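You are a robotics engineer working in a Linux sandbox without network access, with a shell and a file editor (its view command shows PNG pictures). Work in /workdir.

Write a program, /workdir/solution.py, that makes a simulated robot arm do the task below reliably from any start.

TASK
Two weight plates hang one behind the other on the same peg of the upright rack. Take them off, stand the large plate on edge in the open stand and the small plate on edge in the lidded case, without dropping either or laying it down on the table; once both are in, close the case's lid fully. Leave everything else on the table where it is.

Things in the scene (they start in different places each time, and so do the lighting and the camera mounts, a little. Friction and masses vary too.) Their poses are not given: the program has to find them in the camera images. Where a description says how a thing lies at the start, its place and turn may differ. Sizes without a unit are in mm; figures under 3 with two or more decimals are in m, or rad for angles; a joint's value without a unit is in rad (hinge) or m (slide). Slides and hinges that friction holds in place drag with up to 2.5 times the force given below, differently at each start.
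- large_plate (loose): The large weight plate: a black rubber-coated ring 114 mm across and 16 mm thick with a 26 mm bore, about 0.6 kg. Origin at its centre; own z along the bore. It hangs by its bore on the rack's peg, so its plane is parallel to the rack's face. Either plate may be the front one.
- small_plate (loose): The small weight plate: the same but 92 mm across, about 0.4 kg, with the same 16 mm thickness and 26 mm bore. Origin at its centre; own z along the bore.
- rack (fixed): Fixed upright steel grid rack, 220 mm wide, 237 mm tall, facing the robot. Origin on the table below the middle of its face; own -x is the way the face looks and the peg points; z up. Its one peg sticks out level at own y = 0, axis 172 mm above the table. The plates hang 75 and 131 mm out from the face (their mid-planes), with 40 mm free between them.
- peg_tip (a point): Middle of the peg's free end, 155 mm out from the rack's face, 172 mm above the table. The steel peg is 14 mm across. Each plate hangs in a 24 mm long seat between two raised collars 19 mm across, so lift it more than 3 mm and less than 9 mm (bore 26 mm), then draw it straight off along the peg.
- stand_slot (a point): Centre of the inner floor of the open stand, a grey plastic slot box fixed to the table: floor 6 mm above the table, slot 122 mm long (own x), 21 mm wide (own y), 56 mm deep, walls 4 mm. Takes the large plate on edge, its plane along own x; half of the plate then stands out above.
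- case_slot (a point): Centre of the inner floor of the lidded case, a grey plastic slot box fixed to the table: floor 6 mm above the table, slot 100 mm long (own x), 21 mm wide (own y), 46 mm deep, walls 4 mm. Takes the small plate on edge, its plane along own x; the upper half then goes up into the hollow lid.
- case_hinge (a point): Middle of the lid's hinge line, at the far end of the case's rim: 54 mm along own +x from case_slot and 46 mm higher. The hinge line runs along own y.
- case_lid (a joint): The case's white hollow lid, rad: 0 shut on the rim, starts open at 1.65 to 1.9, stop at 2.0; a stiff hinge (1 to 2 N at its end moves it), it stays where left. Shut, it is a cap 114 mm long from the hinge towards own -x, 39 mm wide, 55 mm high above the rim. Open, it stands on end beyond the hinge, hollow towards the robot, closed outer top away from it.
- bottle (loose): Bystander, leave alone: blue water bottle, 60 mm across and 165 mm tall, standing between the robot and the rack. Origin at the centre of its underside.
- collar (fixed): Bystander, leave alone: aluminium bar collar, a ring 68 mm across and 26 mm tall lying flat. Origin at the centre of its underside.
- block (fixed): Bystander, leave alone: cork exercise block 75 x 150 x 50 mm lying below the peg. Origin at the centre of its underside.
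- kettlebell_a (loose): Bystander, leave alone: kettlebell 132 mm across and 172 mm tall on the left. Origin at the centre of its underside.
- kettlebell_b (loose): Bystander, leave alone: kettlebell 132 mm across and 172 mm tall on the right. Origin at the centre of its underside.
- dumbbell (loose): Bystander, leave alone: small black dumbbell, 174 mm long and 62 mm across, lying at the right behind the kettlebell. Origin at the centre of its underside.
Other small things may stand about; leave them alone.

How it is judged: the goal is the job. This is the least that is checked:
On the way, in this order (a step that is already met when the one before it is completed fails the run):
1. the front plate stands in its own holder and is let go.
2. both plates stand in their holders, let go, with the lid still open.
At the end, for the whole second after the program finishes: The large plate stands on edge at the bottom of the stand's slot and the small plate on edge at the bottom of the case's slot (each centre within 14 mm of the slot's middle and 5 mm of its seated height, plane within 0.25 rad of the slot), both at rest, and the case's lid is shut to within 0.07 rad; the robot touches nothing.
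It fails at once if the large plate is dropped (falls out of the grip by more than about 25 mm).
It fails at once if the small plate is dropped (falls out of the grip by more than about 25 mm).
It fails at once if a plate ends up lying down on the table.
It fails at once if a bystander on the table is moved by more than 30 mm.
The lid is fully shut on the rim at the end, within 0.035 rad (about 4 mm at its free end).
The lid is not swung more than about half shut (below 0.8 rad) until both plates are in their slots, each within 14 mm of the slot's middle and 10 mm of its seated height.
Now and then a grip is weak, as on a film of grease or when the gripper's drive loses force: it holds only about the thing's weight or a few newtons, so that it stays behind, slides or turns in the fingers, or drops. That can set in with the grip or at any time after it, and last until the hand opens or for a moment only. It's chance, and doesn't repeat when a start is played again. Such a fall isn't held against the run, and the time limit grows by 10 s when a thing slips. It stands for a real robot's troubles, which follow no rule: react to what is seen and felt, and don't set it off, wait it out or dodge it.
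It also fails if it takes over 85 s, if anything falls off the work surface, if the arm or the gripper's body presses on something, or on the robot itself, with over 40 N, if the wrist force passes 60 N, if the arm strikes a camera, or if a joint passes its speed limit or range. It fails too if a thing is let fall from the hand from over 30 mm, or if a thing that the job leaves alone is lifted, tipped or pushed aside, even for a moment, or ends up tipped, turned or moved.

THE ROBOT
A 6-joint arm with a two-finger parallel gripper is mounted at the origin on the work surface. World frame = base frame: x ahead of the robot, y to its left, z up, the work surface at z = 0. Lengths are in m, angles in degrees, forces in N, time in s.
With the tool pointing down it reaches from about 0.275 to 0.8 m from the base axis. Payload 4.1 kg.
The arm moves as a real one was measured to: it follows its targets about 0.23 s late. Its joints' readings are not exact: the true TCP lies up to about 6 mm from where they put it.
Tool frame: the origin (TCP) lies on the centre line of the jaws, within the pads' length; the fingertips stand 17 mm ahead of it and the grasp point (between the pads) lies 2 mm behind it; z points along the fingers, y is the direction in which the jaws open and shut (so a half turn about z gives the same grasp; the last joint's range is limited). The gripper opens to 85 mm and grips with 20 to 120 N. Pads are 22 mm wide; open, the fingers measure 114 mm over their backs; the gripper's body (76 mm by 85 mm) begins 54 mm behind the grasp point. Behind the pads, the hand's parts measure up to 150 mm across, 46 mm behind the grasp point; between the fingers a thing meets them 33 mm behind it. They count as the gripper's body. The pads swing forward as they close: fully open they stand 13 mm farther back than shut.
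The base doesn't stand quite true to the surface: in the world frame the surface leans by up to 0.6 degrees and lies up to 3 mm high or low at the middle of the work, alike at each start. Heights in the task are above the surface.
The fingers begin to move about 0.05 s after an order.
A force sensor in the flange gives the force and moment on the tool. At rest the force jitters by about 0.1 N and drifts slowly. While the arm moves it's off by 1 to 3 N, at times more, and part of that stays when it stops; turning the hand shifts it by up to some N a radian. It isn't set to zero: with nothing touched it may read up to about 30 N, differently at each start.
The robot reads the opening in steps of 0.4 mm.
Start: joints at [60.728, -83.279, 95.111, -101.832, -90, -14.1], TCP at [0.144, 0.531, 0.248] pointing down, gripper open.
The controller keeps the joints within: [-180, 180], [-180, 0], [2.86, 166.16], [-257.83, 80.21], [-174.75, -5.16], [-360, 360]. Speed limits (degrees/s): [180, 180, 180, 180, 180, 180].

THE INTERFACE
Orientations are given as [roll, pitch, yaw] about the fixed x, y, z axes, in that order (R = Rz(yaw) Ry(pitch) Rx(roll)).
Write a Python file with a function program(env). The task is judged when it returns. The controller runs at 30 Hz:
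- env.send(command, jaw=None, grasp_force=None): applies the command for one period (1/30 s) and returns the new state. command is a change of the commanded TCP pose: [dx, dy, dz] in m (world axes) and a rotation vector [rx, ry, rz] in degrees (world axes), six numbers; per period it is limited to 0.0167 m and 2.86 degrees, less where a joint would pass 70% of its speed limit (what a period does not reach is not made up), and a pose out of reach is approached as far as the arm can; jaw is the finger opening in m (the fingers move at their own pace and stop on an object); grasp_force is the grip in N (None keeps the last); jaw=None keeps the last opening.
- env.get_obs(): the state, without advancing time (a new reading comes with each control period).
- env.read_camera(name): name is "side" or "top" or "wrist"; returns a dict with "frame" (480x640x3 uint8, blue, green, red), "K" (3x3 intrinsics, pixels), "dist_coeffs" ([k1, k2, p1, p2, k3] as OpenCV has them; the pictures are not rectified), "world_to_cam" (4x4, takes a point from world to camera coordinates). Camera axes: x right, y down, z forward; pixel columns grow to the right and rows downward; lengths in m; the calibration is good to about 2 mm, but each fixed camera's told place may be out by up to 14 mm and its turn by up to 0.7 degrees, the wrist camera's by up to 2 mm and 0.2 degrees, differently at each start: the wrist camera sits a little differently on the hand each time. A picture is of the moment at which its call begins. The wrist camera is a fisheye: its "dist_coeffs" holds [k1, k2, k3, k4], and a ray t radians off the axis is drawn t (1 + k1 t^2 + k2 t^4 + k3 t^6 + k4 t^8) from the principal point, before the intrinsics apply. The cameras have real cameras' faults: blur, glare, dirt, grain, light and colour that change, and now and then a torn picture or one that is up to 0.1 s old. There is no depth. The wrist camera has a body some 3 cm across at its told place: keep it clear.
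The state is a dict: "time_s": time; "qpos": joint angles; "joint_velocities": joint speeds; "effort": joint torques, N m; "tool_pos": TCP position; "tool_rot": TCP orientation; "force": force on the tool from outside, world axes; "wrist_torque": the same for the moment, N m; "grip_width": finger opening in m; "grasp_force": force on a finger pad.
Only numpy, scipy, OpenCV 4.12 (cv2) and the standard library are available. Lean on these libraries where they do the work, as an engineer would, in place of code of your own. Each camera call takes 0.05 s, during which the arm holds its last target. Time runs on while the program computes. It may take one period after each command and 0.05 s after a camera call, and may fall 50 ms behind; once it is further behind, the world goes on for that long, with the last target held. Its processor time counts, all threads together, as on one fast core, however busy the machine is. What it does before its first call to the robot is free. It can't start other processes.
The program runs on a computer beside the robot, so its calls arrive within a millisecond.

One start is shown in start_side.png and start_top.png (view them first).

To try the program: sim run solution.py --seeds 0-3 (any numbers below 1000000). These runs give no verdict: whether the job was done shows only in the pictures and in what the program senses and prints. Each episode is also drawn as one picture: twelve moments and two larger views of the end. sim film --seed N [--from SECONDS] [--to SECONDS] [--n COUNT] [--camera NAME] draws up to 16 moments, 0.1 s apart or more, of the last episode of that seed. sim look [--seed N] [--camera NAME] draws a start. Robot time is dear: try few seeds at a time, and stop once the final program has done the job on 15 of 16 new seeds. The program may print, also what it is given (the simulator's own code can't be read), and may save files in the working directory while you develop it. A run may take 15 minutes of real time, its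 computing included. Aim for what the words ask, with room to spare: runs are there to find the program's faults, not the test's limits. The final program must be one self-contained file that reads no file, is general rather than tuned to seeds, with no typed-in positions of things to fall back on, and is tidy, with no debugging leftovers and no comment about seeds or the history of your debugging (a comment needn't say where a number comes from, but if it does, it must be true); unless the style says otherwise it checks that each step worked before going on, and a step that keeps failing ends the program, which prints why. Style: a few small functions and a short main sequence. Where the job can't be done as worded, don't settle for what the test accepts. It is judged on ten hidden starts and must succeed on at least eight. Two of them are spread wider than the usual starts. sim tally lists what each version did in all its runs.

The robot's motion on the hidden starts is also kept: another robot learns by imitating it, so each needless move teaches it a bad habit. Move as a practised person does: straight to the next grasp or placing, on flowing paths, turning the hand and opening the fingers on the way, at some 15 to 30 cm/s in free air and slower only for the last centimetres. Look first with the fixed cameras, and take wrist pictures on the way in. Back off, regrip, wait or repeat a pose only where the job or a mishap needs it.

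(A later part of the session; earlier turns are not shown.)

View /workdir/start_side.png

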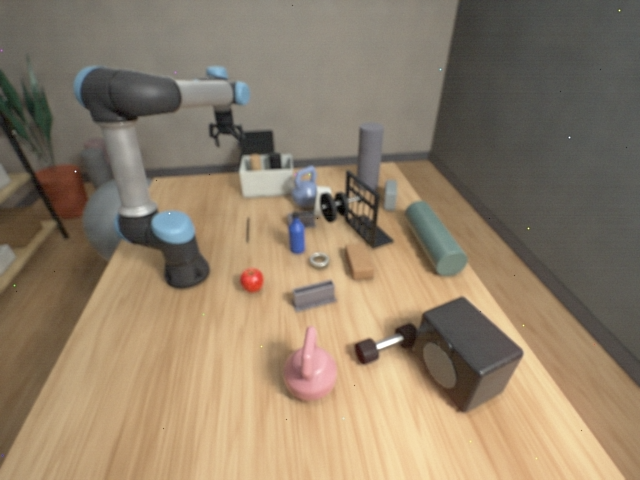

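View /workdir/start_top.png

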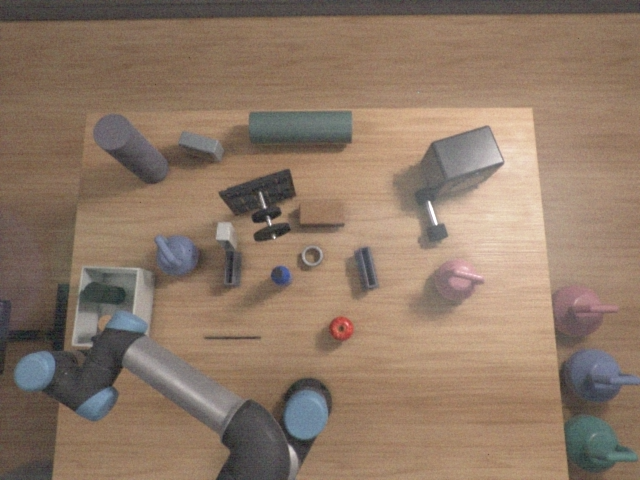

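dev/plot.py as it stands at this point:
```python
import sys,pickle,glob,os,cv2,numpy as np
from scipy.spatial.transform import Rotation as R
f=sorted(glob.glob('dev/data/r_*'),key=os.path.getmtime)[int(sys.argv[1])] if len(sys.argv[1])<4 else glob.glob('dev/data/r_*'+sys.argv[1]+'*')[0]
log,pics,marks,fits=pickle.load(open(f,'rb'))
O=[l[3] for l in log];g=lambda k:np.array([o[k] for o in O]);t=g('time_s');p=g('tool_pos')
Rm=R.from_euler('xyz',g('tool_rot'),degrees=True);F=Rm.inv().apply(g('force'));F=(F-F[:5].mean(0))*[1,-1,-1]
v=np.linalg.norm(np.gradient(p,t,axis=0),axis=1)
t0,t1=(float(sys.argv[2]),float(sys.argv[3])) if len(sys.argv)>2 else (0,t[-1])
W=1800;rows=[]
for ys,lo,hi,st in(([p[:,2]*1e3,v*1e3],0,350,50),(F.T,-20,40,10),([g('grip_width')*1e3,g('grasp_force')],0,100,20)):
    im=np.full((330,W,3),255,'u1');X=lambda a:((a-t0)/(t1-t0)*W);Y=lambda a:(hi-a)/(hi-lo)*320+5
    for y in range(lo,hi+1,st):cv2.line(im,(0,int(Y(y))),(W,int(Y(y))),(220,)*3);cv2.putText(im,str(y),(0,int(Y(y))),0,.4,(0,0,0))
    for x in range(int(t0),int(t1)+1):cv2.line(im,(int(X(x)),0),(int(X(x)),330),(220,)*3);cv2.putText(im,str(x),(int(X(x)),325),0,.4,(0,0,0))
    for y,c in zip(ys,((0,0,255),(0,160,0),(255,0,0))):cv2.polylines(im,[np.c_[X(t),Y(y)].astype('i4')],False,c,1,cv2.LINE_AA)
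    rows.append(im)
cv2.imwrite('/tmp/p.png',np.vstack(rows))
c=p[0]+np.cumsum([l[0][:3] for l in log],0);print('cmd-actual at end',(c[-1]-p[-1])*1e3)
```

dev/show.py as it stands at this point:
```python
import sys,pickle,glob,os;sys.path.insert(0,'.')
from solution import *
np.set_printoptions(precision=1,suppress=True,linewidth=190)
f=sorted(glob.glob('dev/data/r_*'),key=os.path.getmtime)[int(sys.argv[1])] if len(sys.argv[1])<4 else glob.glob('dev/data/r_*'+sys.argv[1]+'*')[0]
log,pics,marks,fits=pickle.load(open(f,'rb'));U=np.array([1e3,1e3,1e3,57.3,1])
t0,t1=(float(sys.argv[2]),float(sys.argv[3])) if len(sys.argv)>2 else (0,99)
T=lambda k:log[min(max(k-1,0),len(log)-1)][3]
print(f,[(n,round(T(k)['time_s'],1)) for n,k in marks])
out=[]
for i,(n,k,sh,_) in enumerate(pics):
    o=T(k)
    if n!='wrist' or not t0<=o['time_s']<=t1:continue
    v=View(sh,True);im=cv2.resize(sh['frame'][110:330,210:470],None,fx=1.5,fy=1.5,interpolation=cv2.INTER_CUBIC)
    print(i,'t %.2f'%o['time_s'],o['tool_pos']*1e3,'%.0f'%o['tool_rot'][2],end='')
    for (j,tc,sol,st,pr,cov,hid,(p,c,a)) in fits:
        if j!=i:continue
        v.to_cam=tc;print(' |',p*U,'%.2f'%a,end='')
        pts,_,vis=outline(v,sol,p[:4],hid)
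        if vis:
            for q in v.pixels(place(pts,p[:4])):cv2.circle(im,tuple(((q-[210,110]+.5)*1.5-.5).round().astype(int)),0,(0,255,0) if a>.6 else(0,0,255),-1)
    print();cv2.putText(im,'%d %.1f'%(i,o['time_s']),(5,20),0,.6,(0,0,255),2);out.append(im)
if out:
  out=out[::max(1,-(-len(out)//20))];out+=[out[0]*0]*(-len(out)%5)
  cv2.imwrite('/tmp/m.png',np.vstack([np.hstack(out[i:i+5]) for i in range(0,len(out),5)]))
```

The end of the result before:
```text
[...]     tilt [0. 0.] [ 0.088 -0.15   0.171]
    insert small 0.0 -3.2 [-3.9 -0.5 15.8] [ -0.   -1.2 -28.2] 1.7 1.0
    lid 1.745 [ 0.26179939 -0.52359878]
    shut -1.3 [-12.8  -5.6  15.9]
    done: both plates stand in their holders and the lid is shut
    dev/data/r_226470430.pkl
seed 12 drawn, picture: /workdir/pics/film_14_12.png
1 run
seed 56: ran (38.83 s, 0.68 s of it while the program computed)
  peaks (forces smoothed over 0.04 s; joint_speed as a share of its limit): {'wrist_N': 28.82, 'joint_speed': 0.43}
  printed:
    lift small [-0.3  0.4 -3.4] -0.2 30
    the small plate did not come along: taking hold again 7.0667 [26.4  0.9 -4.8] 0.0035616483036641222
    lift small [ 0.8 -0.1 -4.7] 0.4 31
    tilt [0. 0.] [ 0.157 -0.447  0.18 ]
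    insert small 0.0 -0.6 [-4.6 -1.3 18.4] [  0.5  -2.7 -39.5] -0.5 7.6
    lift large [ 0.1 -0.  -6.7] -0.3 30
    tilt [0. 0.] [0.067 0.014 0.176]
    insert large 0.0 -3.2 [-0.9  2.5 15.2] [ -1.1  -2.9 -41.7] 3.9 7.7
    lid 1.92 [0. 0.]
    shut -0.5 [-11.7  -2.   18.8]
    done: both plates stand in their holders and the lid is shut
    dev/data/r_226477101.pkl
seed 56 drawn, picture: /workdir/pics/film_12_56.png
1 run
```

```bash
cd /workdir; python3 dev/plot.py 226463367 16 24; python3 dev/show.py 226463367 8 99 | cut -c1-170
```

View /tmp/p.png

View /tmp/m.png

View /workdir/pics/film_13_11.png

```text
cmd-actual at end [-0.26722733  1.15606516  1.73831717]
dev/data/r_226463367.pkl [('take_plate', 0.8), ('grip_and_lift', 5.2), ('carry_plate', 7.2), ('lower_plate', 9.7), ('take_plate', 13.5), ('grip_and_lift', 16.5), ('carry_
24 t 8.22 [462.7  34.7 282.1] 135 | [ -0.6  -1.7 -35.1  89.9   0.5] 0.87 | [419.4 124.1  12.5   4.1  -0.3] 0.97
25 t 8.47 [448.4  64.2 282.6] 151 | [ -0.6  -1.7 -35.2  89.9   0.5] 0.61 | [419.5 125.6  12.4   4.1  -0.4] 0.91
26 t 8.72 [433.7  94.1 282.3] 168 | [ -0.2  -1.6 -34.3  89.9   0.5] 0.74 | [418.7 126.7  12.2   4.   -0.4] 0.97
27 t 8.97 [422.4 117.7 265.4] -179 | [ -0.8  -1.6 -33.5  89.9   0.5] 0.43 | [418.2 127.7  12.    3.9  -0.4] 0.93
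28 t 9.22 [419.7 123.8 224.9] -176 | [ -0.7  -1.5 -33.5  89.9   0.5] 0.37 | [418.1 127.9  11.5   3.8  -0.6] 1.00
29 t 9.47 [418.6 125.7 186.9] -176 | [ -0.8  -1.5 -33.3  89.9   0.5] 0.37 | [417.5 127.8  10.7   3.8  -0.7] 0.96
30 t 9.72 [417.8 126.1 161.3] -176 | [ -0.6  -1.5 -33.5  89.9   0.5] 0.33 | [417.5 127.8  10.1   3.8  -0.8] 0.96
31 t 13.57 [418.  126.2 137.4] -176
32 t 13.82 [421.8 123.8 191.8] -178
33 t 14.07 [441.4 109.3 240. ] 173
34 t 14.32 [475.   84.6 274.1] 157
35 t 14.57 [511.4  57.5 283.9] 141
36 t 14.82 [548.3  30.3 285.2] 125 | [681.9  -1.4   6.    8.1  -0.5] 1.00
37 t 15.07 [585.    3.3 283.4] 108 | [681.2  -2.3   5.8   8.2  -0.6] 0.90
38 t 15.32 [603.7 -10.1 267.5] 100 | [681.1  -2.4   5.9   8.3  -0.4] 0.93
39 t 15.57 [606.7 -12.6 256.5] 98 | [681.   -2.3   6.    8.4  -0.3] 0.93
40 t 15.82 [607.  -13.  245.7] 98 | [680.8  -2.1   6.    8.5  -0.4] 0.93
41 t 16.07 [607.  -13.2 229.4] 98 | [680.8  -2.1   5.8   8.5  -0.4] 0.95
42 t 16.32 [606.8 -13.1 214.8] 98 | [680.7  -2.1   5.7   8.5  -0.4] 0.92
43 t 16.87 [606.8 -13.2 209.2] 98 | [ -0.5  -2.1 -36.2  90.    0.3] 1.00
44 t 17.58 [606.3 -13.1 213.7] 98 | [ -0.6  -2.  -35.9  90.    0.4] 1.00
45 t 17.83 [605.4 -13.2 213.9] 98 | [ -0.6  -2.  -35.7  90.    0.4] 1.00
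46 t 18.08 [598.2 -14.3 213.9] 98 | [ -0.6  -2.  -36.1  90.    0.4] 1.00
47 t 18.33 [585.7 -16.2 214. ] 98 | [ -0.7  -2.1 -36.2  90.    0.4] 1.00
48 t 18.58 [572.2 -18.2 214.1] 98 | [ -0.7  -2.1 -36.3  90.    0.4] 1.00
49 t 18.83 [558.7 -20.2 214.1] 98 | [ -0.7  -2.1 -36.2  90.1   0.5] 0.90
50 t 19.08 [545.1 -22.2 214.1] 98 | [ -0.7  -2.2 -36.4  90.1   0.5] 0.94
51 t 19.33 [531.4 -24.3 214.1] 98 | [ -0.7  -2.2 -36.6  90.1   0.5] 0.71
52 t 19.58 [517.8 -26.3 214.1] 98 | [ -0.7  -2.1 -36.1  90.1   0.5] 0.90
53 t 19.83 [505.2 -28.1 222.7] 100 | [ -0.9  -2.1 -35.7  90.    0.5] 0.94
54 t 20.08 [494.7 -34.  258.8] 107 | [ -0.6  -2.  -35.6  90.    0.5] 0.77 | [ 401.  -183.7   -0.8    7.4   -0.1] 0.81
55 t 20.33 [477.6 -57.2 285.8] 117 | [ -0.8  -2.  -35.9  90.    0.5] 0.90 | [ 398.6 -181.9   -5.8    7.8   -1.3] 0.75
56 t 20.58 [459.3 -86.2 292.5] 131 | [ -0.8  -2.1 -36.2  90.    0.5] 0.87 | [ 398.9 -180.7   -5.3    7.9   -1.2] 0.71
57 t 20.83 [ 441.6 -115.   293.4] 147 | [ -0.8  -2.1 -36.7  90.    0.5] 0.77 | [ 398.9 -179.1   -4.3    8.1   -1. ] 0.69
58 t 21.08 [ 423.7 -143.3  293.5] 164 | [ -0.8  -2.2 -36.8  90.    0.5] 0.52 | [ 399.2 -179.7   -5.1    8.1   -0.2] 0.75
59 t 21.33 [ 406.7 -169.5  287.1] -180 | [ -0.6  -2.2 -36.8  90.    0.5] 0.48 | [ 398.5 -178.1   -4.4    8.1    0. ] 0.78
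60 t 21.58 [ 399.9 -180.   253.2] -173 | [ -0.6  -2.3 -36.7  90.    0.5] 0.45 | [ 398.1 -177.4   -4.1    8.2    0.1] 0.82
61 t 21.83 [ 398.6 -180.7  210.7] -172 | [ -1.2  -2.3 -35.9  90.    0.5] 0.35 | [ 397.9 -177.1   -4.     8.3    0.2] 0.98
62 t 22.08 [ 397.7 -179.8  179.2] -172 | [ -1.1  -2.2 -35.7  90.    0.5] 0.39 | [ 398.3 -176.8   -3.5    8.4    0.2] 1.00
```

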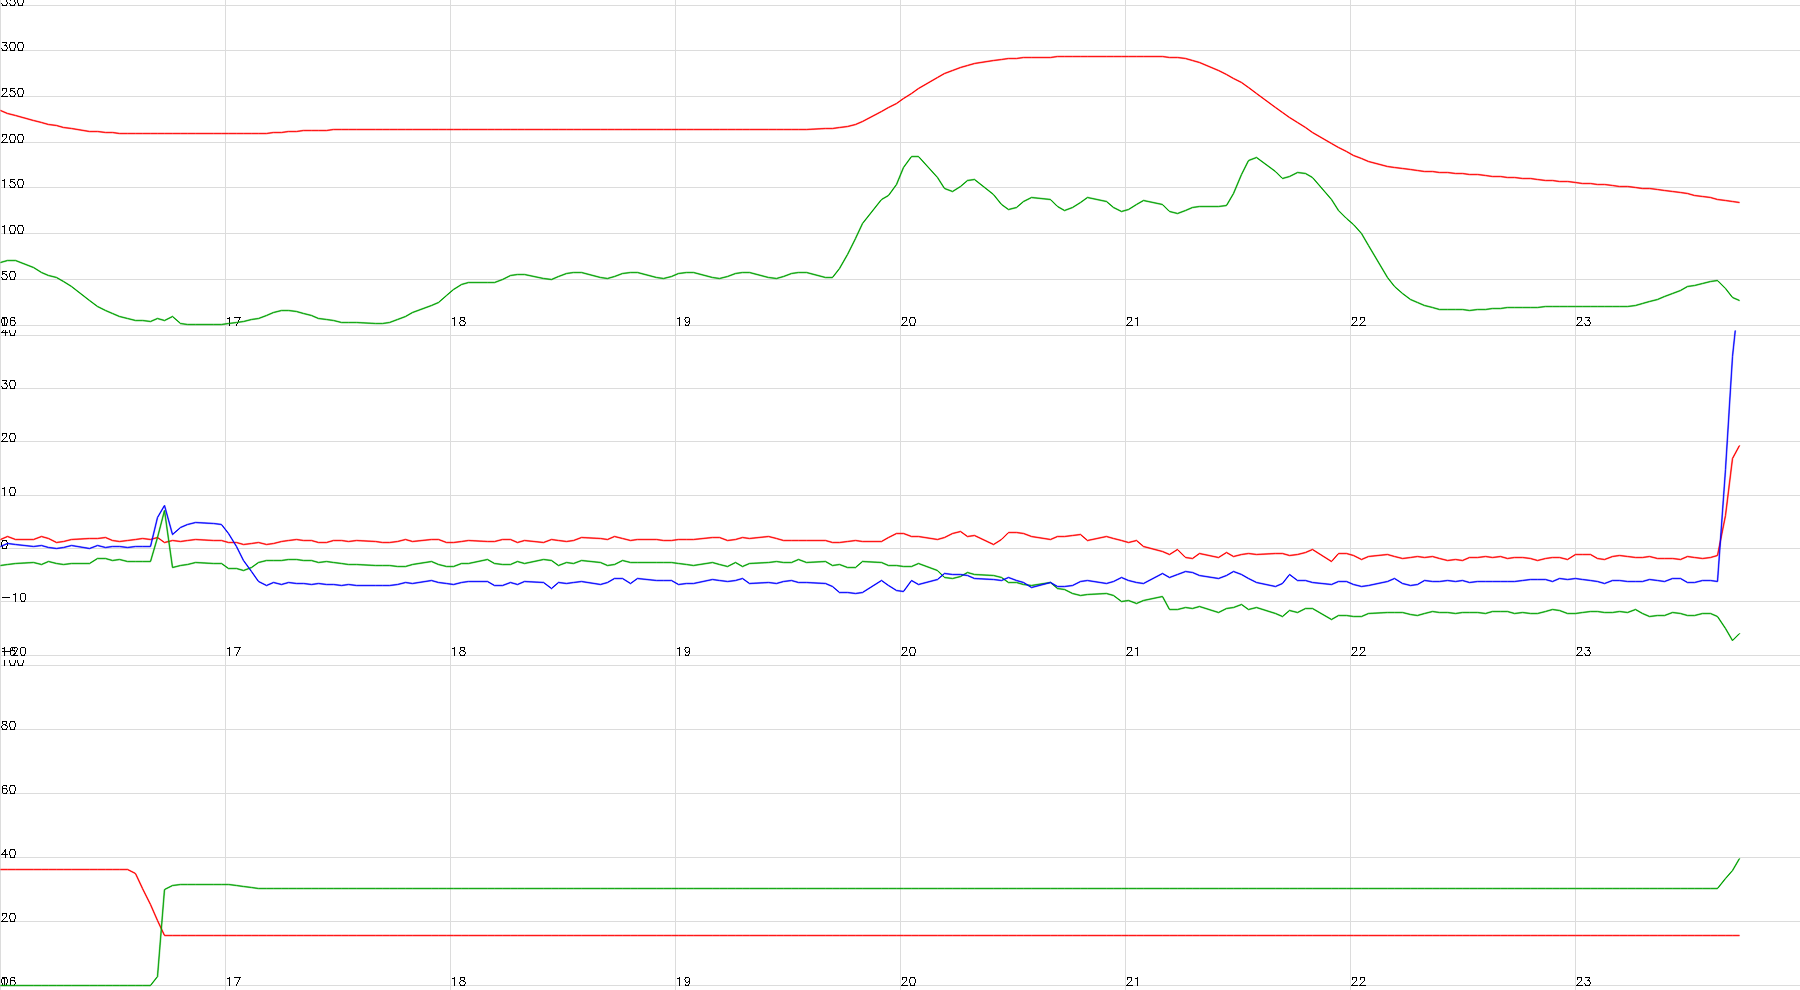

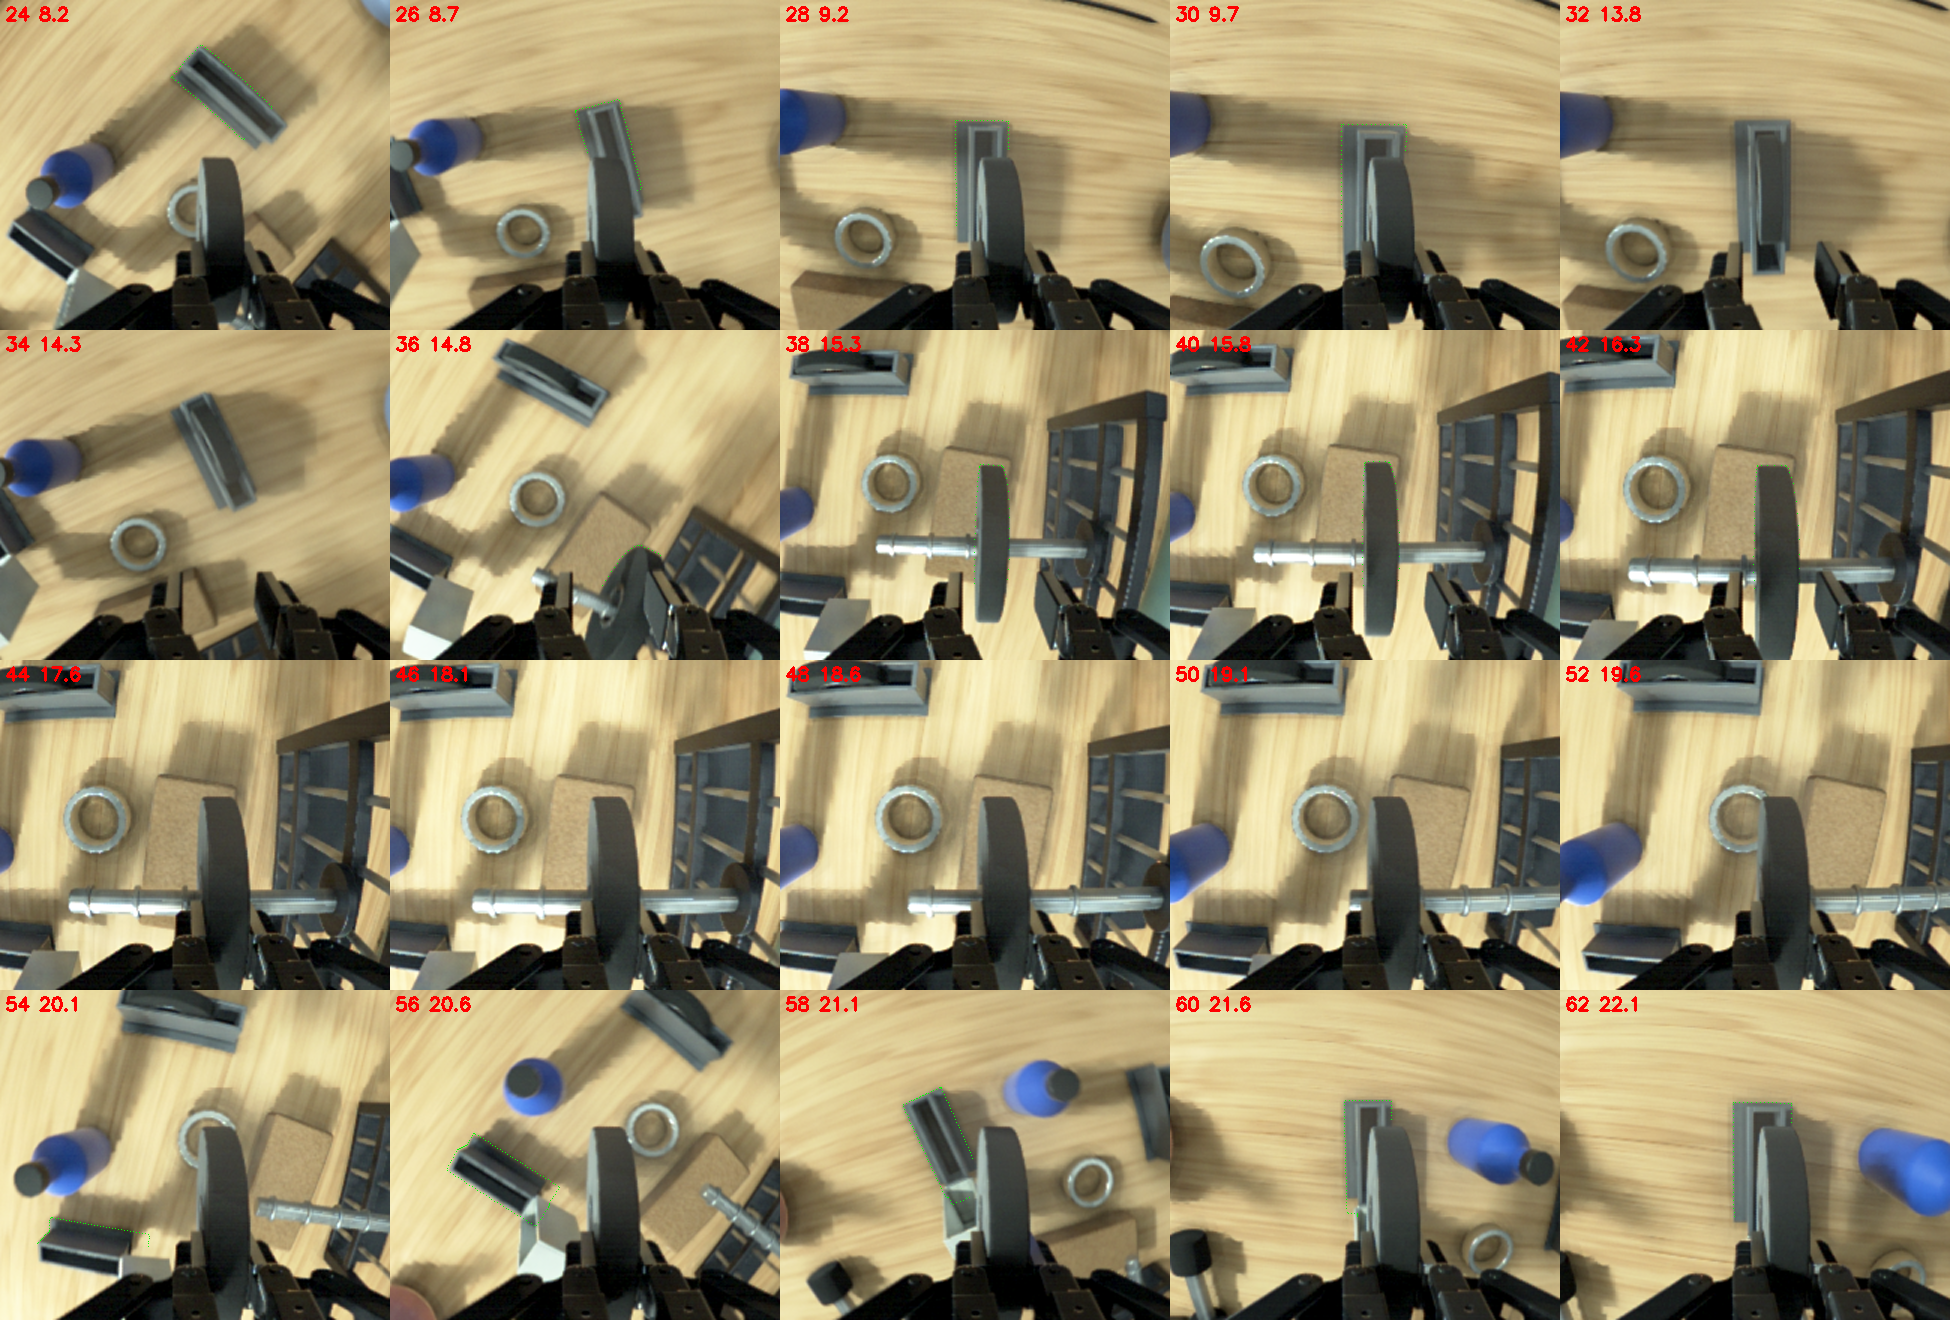

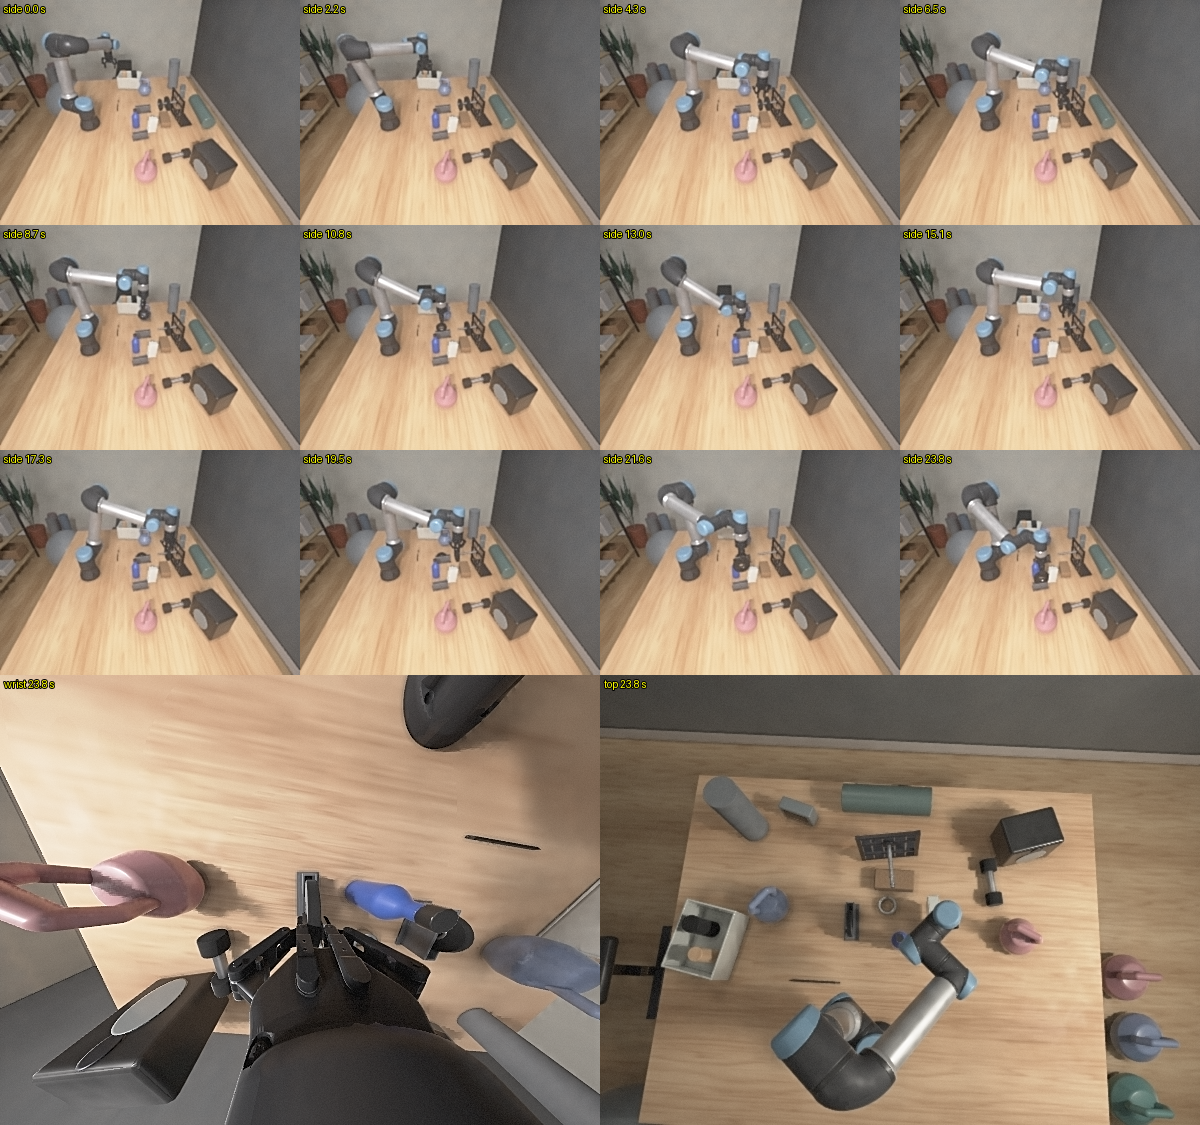

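```bash
cd /workdir; python3 dev/plot.py 226477101 4 12; python3 dev/show.py 226477101 3 11 | cut -c1-170; cp /tmp/m.png /tmp/m1.png; python3 dev/show.py 226470430 13 24 | cut -c1-170
```

View /tmp/p.png

View /tmp/m1.png

View /tmp/m.png

```text
cmd-actual at end [-0.17110128 -0.07983768  3.99122912]
dev/data/r_226477101.pkl [('take_plate', 0.8), ('grip_and_lift', 5.6), ('grip_and_lift', 7.8), ('carry_plate', 9.6), ('lower_plate', 12.8), ('take_plate', 16.3), ('grip_a
8 t 3.18 [409.2 112.1 285.2] 89 | [431.8 324.3  -0.8  -7.    0.1] 0.97
9 t 3.43 [442.4  59.3 285.3] 91
10 t 3.68 [475.6   6.4 285.4] 92
11 t 3.93 [508.8 -46.6 285.5] 92 | [ 472.3 -168.2    1.1   11.7    0. ] 1.00
12 t 4.18 [540.9 -99.2 285.1] 93 | [ 689.1 -128.5    6.3    4.3   -0.3] 0.87
13 t 4.43 [ 558.5 -134.1  272.3] 93 | [ 688.4 -128.     7.4    4.2   -0.3] 0.86
14 t 4.68 [ 559.2 -138.7  252.3] 94 | [ 688.3 -127.9    7.5    4.2   -0.2] 0.80
15 t 4.93 [ 558.1 -137.9  243.6] 94 | [ 688.4 -127.7    7.3    4.2   -0.3] 0.83
16 t 5.18 [ 557.9 -137.6  230. ] 94 | [ 688.3 -127.6    7.4    4.2   -0.4] 0.81
17 t 5.43 [ 557.7 -137.4  216. ] 94 | [ 688.2 -127.4    7.6    4.2   -0.3] 0.78
18 t 5.95 [ 557.9 -137.1  211.1] 94 | [ -0.2  -1.8 -36.3  89.9   0.4] 0.90
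19 t 6.57 [ 557.5 -136.9  215.7] 94 | [ -0.2  -1.7 -36.1  89.9   0.4] 0.97
20 t 6.82 [ 556.8 -137.   216.4] 94 | [ -0.3  -2.  -39.9  89.9   0.3] 1.00
21 t 8.13 [ 552.  -137.4  211.1] 94 | [  0.4  -2.9 -38.4  90.   -0.3] 1.00
22 t 8.75 [ 551.4 -137.4  214.8] 94 | [  0.4  -2.9 -38.8  90.1  -0.3] 0.97
23 t 9.00 [ 550.6 -137.5  215.2] 94 | [  0.4  -2.9 -39.   90.1  -0.3] 0.97
24 t 9.25 [ 543.3 -138.   215.2] 94 | [  0.3  -2.9 -39.4  90.1  -0.3] 0.94
25 t 9.50 [ 530.7 -138.9  215.3] 94 | [  0.2  -3.  -40.1  90.1  -0.3] 0.71
26 t 9.75 [ 517.3 -139.9  216. ] 94 | [  0.1  -3.1 -40.7  90.1  -0.3] 0.74
27 t 10.00 [ 506.5 -140.   234.9] 98 | [  0.1  -3.2 -40.9  90.1  -0.3] 0.71
28 t 10.25 [ 498.4 -120.2  264.1] 104 | [  0.   -3.2 -41.1  90.1  -0.2] 0.71
29 t 10.50 [490.2 -69.9 277.4] 110 | [  0.1  -3.  -40.5  90.1  -0.2] 0.90
30 t 10.75 [481.8 -13.1 282. ] 121 | [  0.2  -2.9 -40.1  90.1  -0.2] 0.90
31 t 11.00 [473.   47.  282.6] 136 | [  0.   -3.  -40.4  90.   -0.2] 0.87
dev/data/r_226470430.pkl [('take_plate', 0.8), ('grip_and_lift', 4.8), ('carry_plate', 6.8), ('lower_plate', 10.0), ('take_plate', 13.5), ('grip_and_lift', 17.4), ('carry
33 t 15.00 [474.3 -88.8 284.9] 134 | [634.1 169.6   6.1  22.9  -0.5] 0.57 | [633.3 166.7   7.5  22.2  -0.4] 0.52
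34 t 15.25 [496.6 -33.9 285.1] 125 | [635.  170.5   6.8  23.1  -0.5] 0.63
35 t 15.50 [519.8  23.4 285.2] 119 | [635.7 171.1   7.2  23.2  -0.4] 0.60
36 t 15.75 [543.2  80.9 285.3] 115 | [635.8 171.    7.5  23.2  -0.5] 0.81
37 t 16.00 [561.3 126.2 277.9] 114 | [637.6 174.7   5.5  23.   -0.2] 0.91
38 t 16.25 [566.5 140.1 256.3] 113 | [636.7 173.3   5.9  23.2  -0.8] 0.47 | [637.2 173.4   1.6  24.2  -0.7] 0.75
39 t 16.25 [566.5 140.1 256.3] 113 | [637.1 173.4   1.6  24.2  -0.7] 0.94
40 t 16.52 [568.1 143.9 245.7] 113 | [637.  173.2   1.5  24.1  -0.5] 0.93
41 t 16.77 [568.7 143.3 237.3] 114 | [637.1 173.2   1.4  24.2  -0.5] 0.84
42 t 17.02 [568.8 142.7 222.2] 114 | [637.  173.5   1.2  24.2  -0.5] 0.66
43 t 17.27 [568.7 142.5 208.9] 114 | [637.2 173.8   1.   24.3  -0.7] 0.72
44 t 17.78 [568.5 142.6 204.5] 114 | [ -0.7  -2.2 -36.   89.9   0.3] 0.52
45 t 18.43 [568.6 142.9 209.1] 114 | [ -0.7  -1.9 -35.1  89.9   0.6] 0.81
46 t 18.68 [567.8 142.5 209.5] 114 | [ -0.7  -1.8 -34.1  89.9   0.7] 0.84
47 t 18.93 [561.2 139.5 209.5] 114 | [ -0.6  -1.7 -33.5  90.    0.8] 0.87
48 t 19.18 [549.7 134.4 209.6] 114 | [ -0.5  -1.6 -33.   90.    0.8] 0.87
49 t 19.43 [537.3 128.8 209.6] 114 | [ -0.5  -1.7 -32.9  90.1   0.8] 0.87
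50 t 19.68 [524.8 123.1 209.6] 114 | [ -0.5  -1.6 -32.7  90.1   0.8] 0.87
51 t 19.93 [512.2 117.4 209.7] 114 | [ -0.4  -1.6 -32.2  90.1   0.8] 0.87
52 t 20.18 [499.7 111.8 209.7] 114 | [ -0.4  -1.6 -32.1  90.2   0.8] 0.87
53 t 20.43 [487.1 106.1 209.7] 114 | [ -0.3  -1.5 -31.7  90.2   0.8] 0.87 | [429.3 271.    2.3  -7.9   0.1] 0.95
54 t 20.68 [475.4 100.9 218.2] 116 | [ -0.3  -1.5 -31.4  90.2   0.8] 0.90 | [429.1 271.2   2.3  -7.8   0.2] 0.99
55 t 20.93 [466.7 104.7 252.9] 122 | [ -0.3  -1.5 -31.2  90.3   0.8] 0.87 | [428.9 271.9   1.8  -7.7   0.3] 1.00
56 t 21.18 [457.5 136.7 276.7] 130 | [ -0.1  -1.5 -31.   90.3   0.8] 0.90 | [429.  272.3   1.6  -7.7   0.3] 1.00
57 t 21.43 [447.6 182.3 281.9] 143 | [  0.   -1.4 -30.   90.3   0.8] 0.70 | [429.5 271.9   1.6  -7.7   0.2] 1.00
58 t 21.68 [437.5 231.6 282.1] 159 | [ -0.   -1.2 -28.2  90.3   0.8] 0.69 | [429.2 272.1   1.6  -7.7   0. ] 0.98
59 t 21.93 [431.2 263.4 265.3] 170 | [  0.3  -1.2 -28.3  90.3   0.8] 0.41 | [429.4 272.1   1.9  -7.9   0. ] 1.00
60 t 22.18 [430.  269.9 224. ] 172 | [  0.2  -1.2 -28.2  90.3   0.8] 0.41 | [429.3 272.1   2.   -8.   -0. ] 0.95
61 t 22.43 [429.6 270.8 181.4] 172 | [  0.1  -1.3 -28.1  90.3   0.8] 0.38 | [429.  272.4   1.9  -8.   -0.1] 1.00
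62 t 22.68 [429.  270.9 154.5] 172 | [  0.6  -1.2 -28.6  90.3   0.8] 0.28 | [429.  272.6   1.7  -8.1  -0.2] 0.98
```

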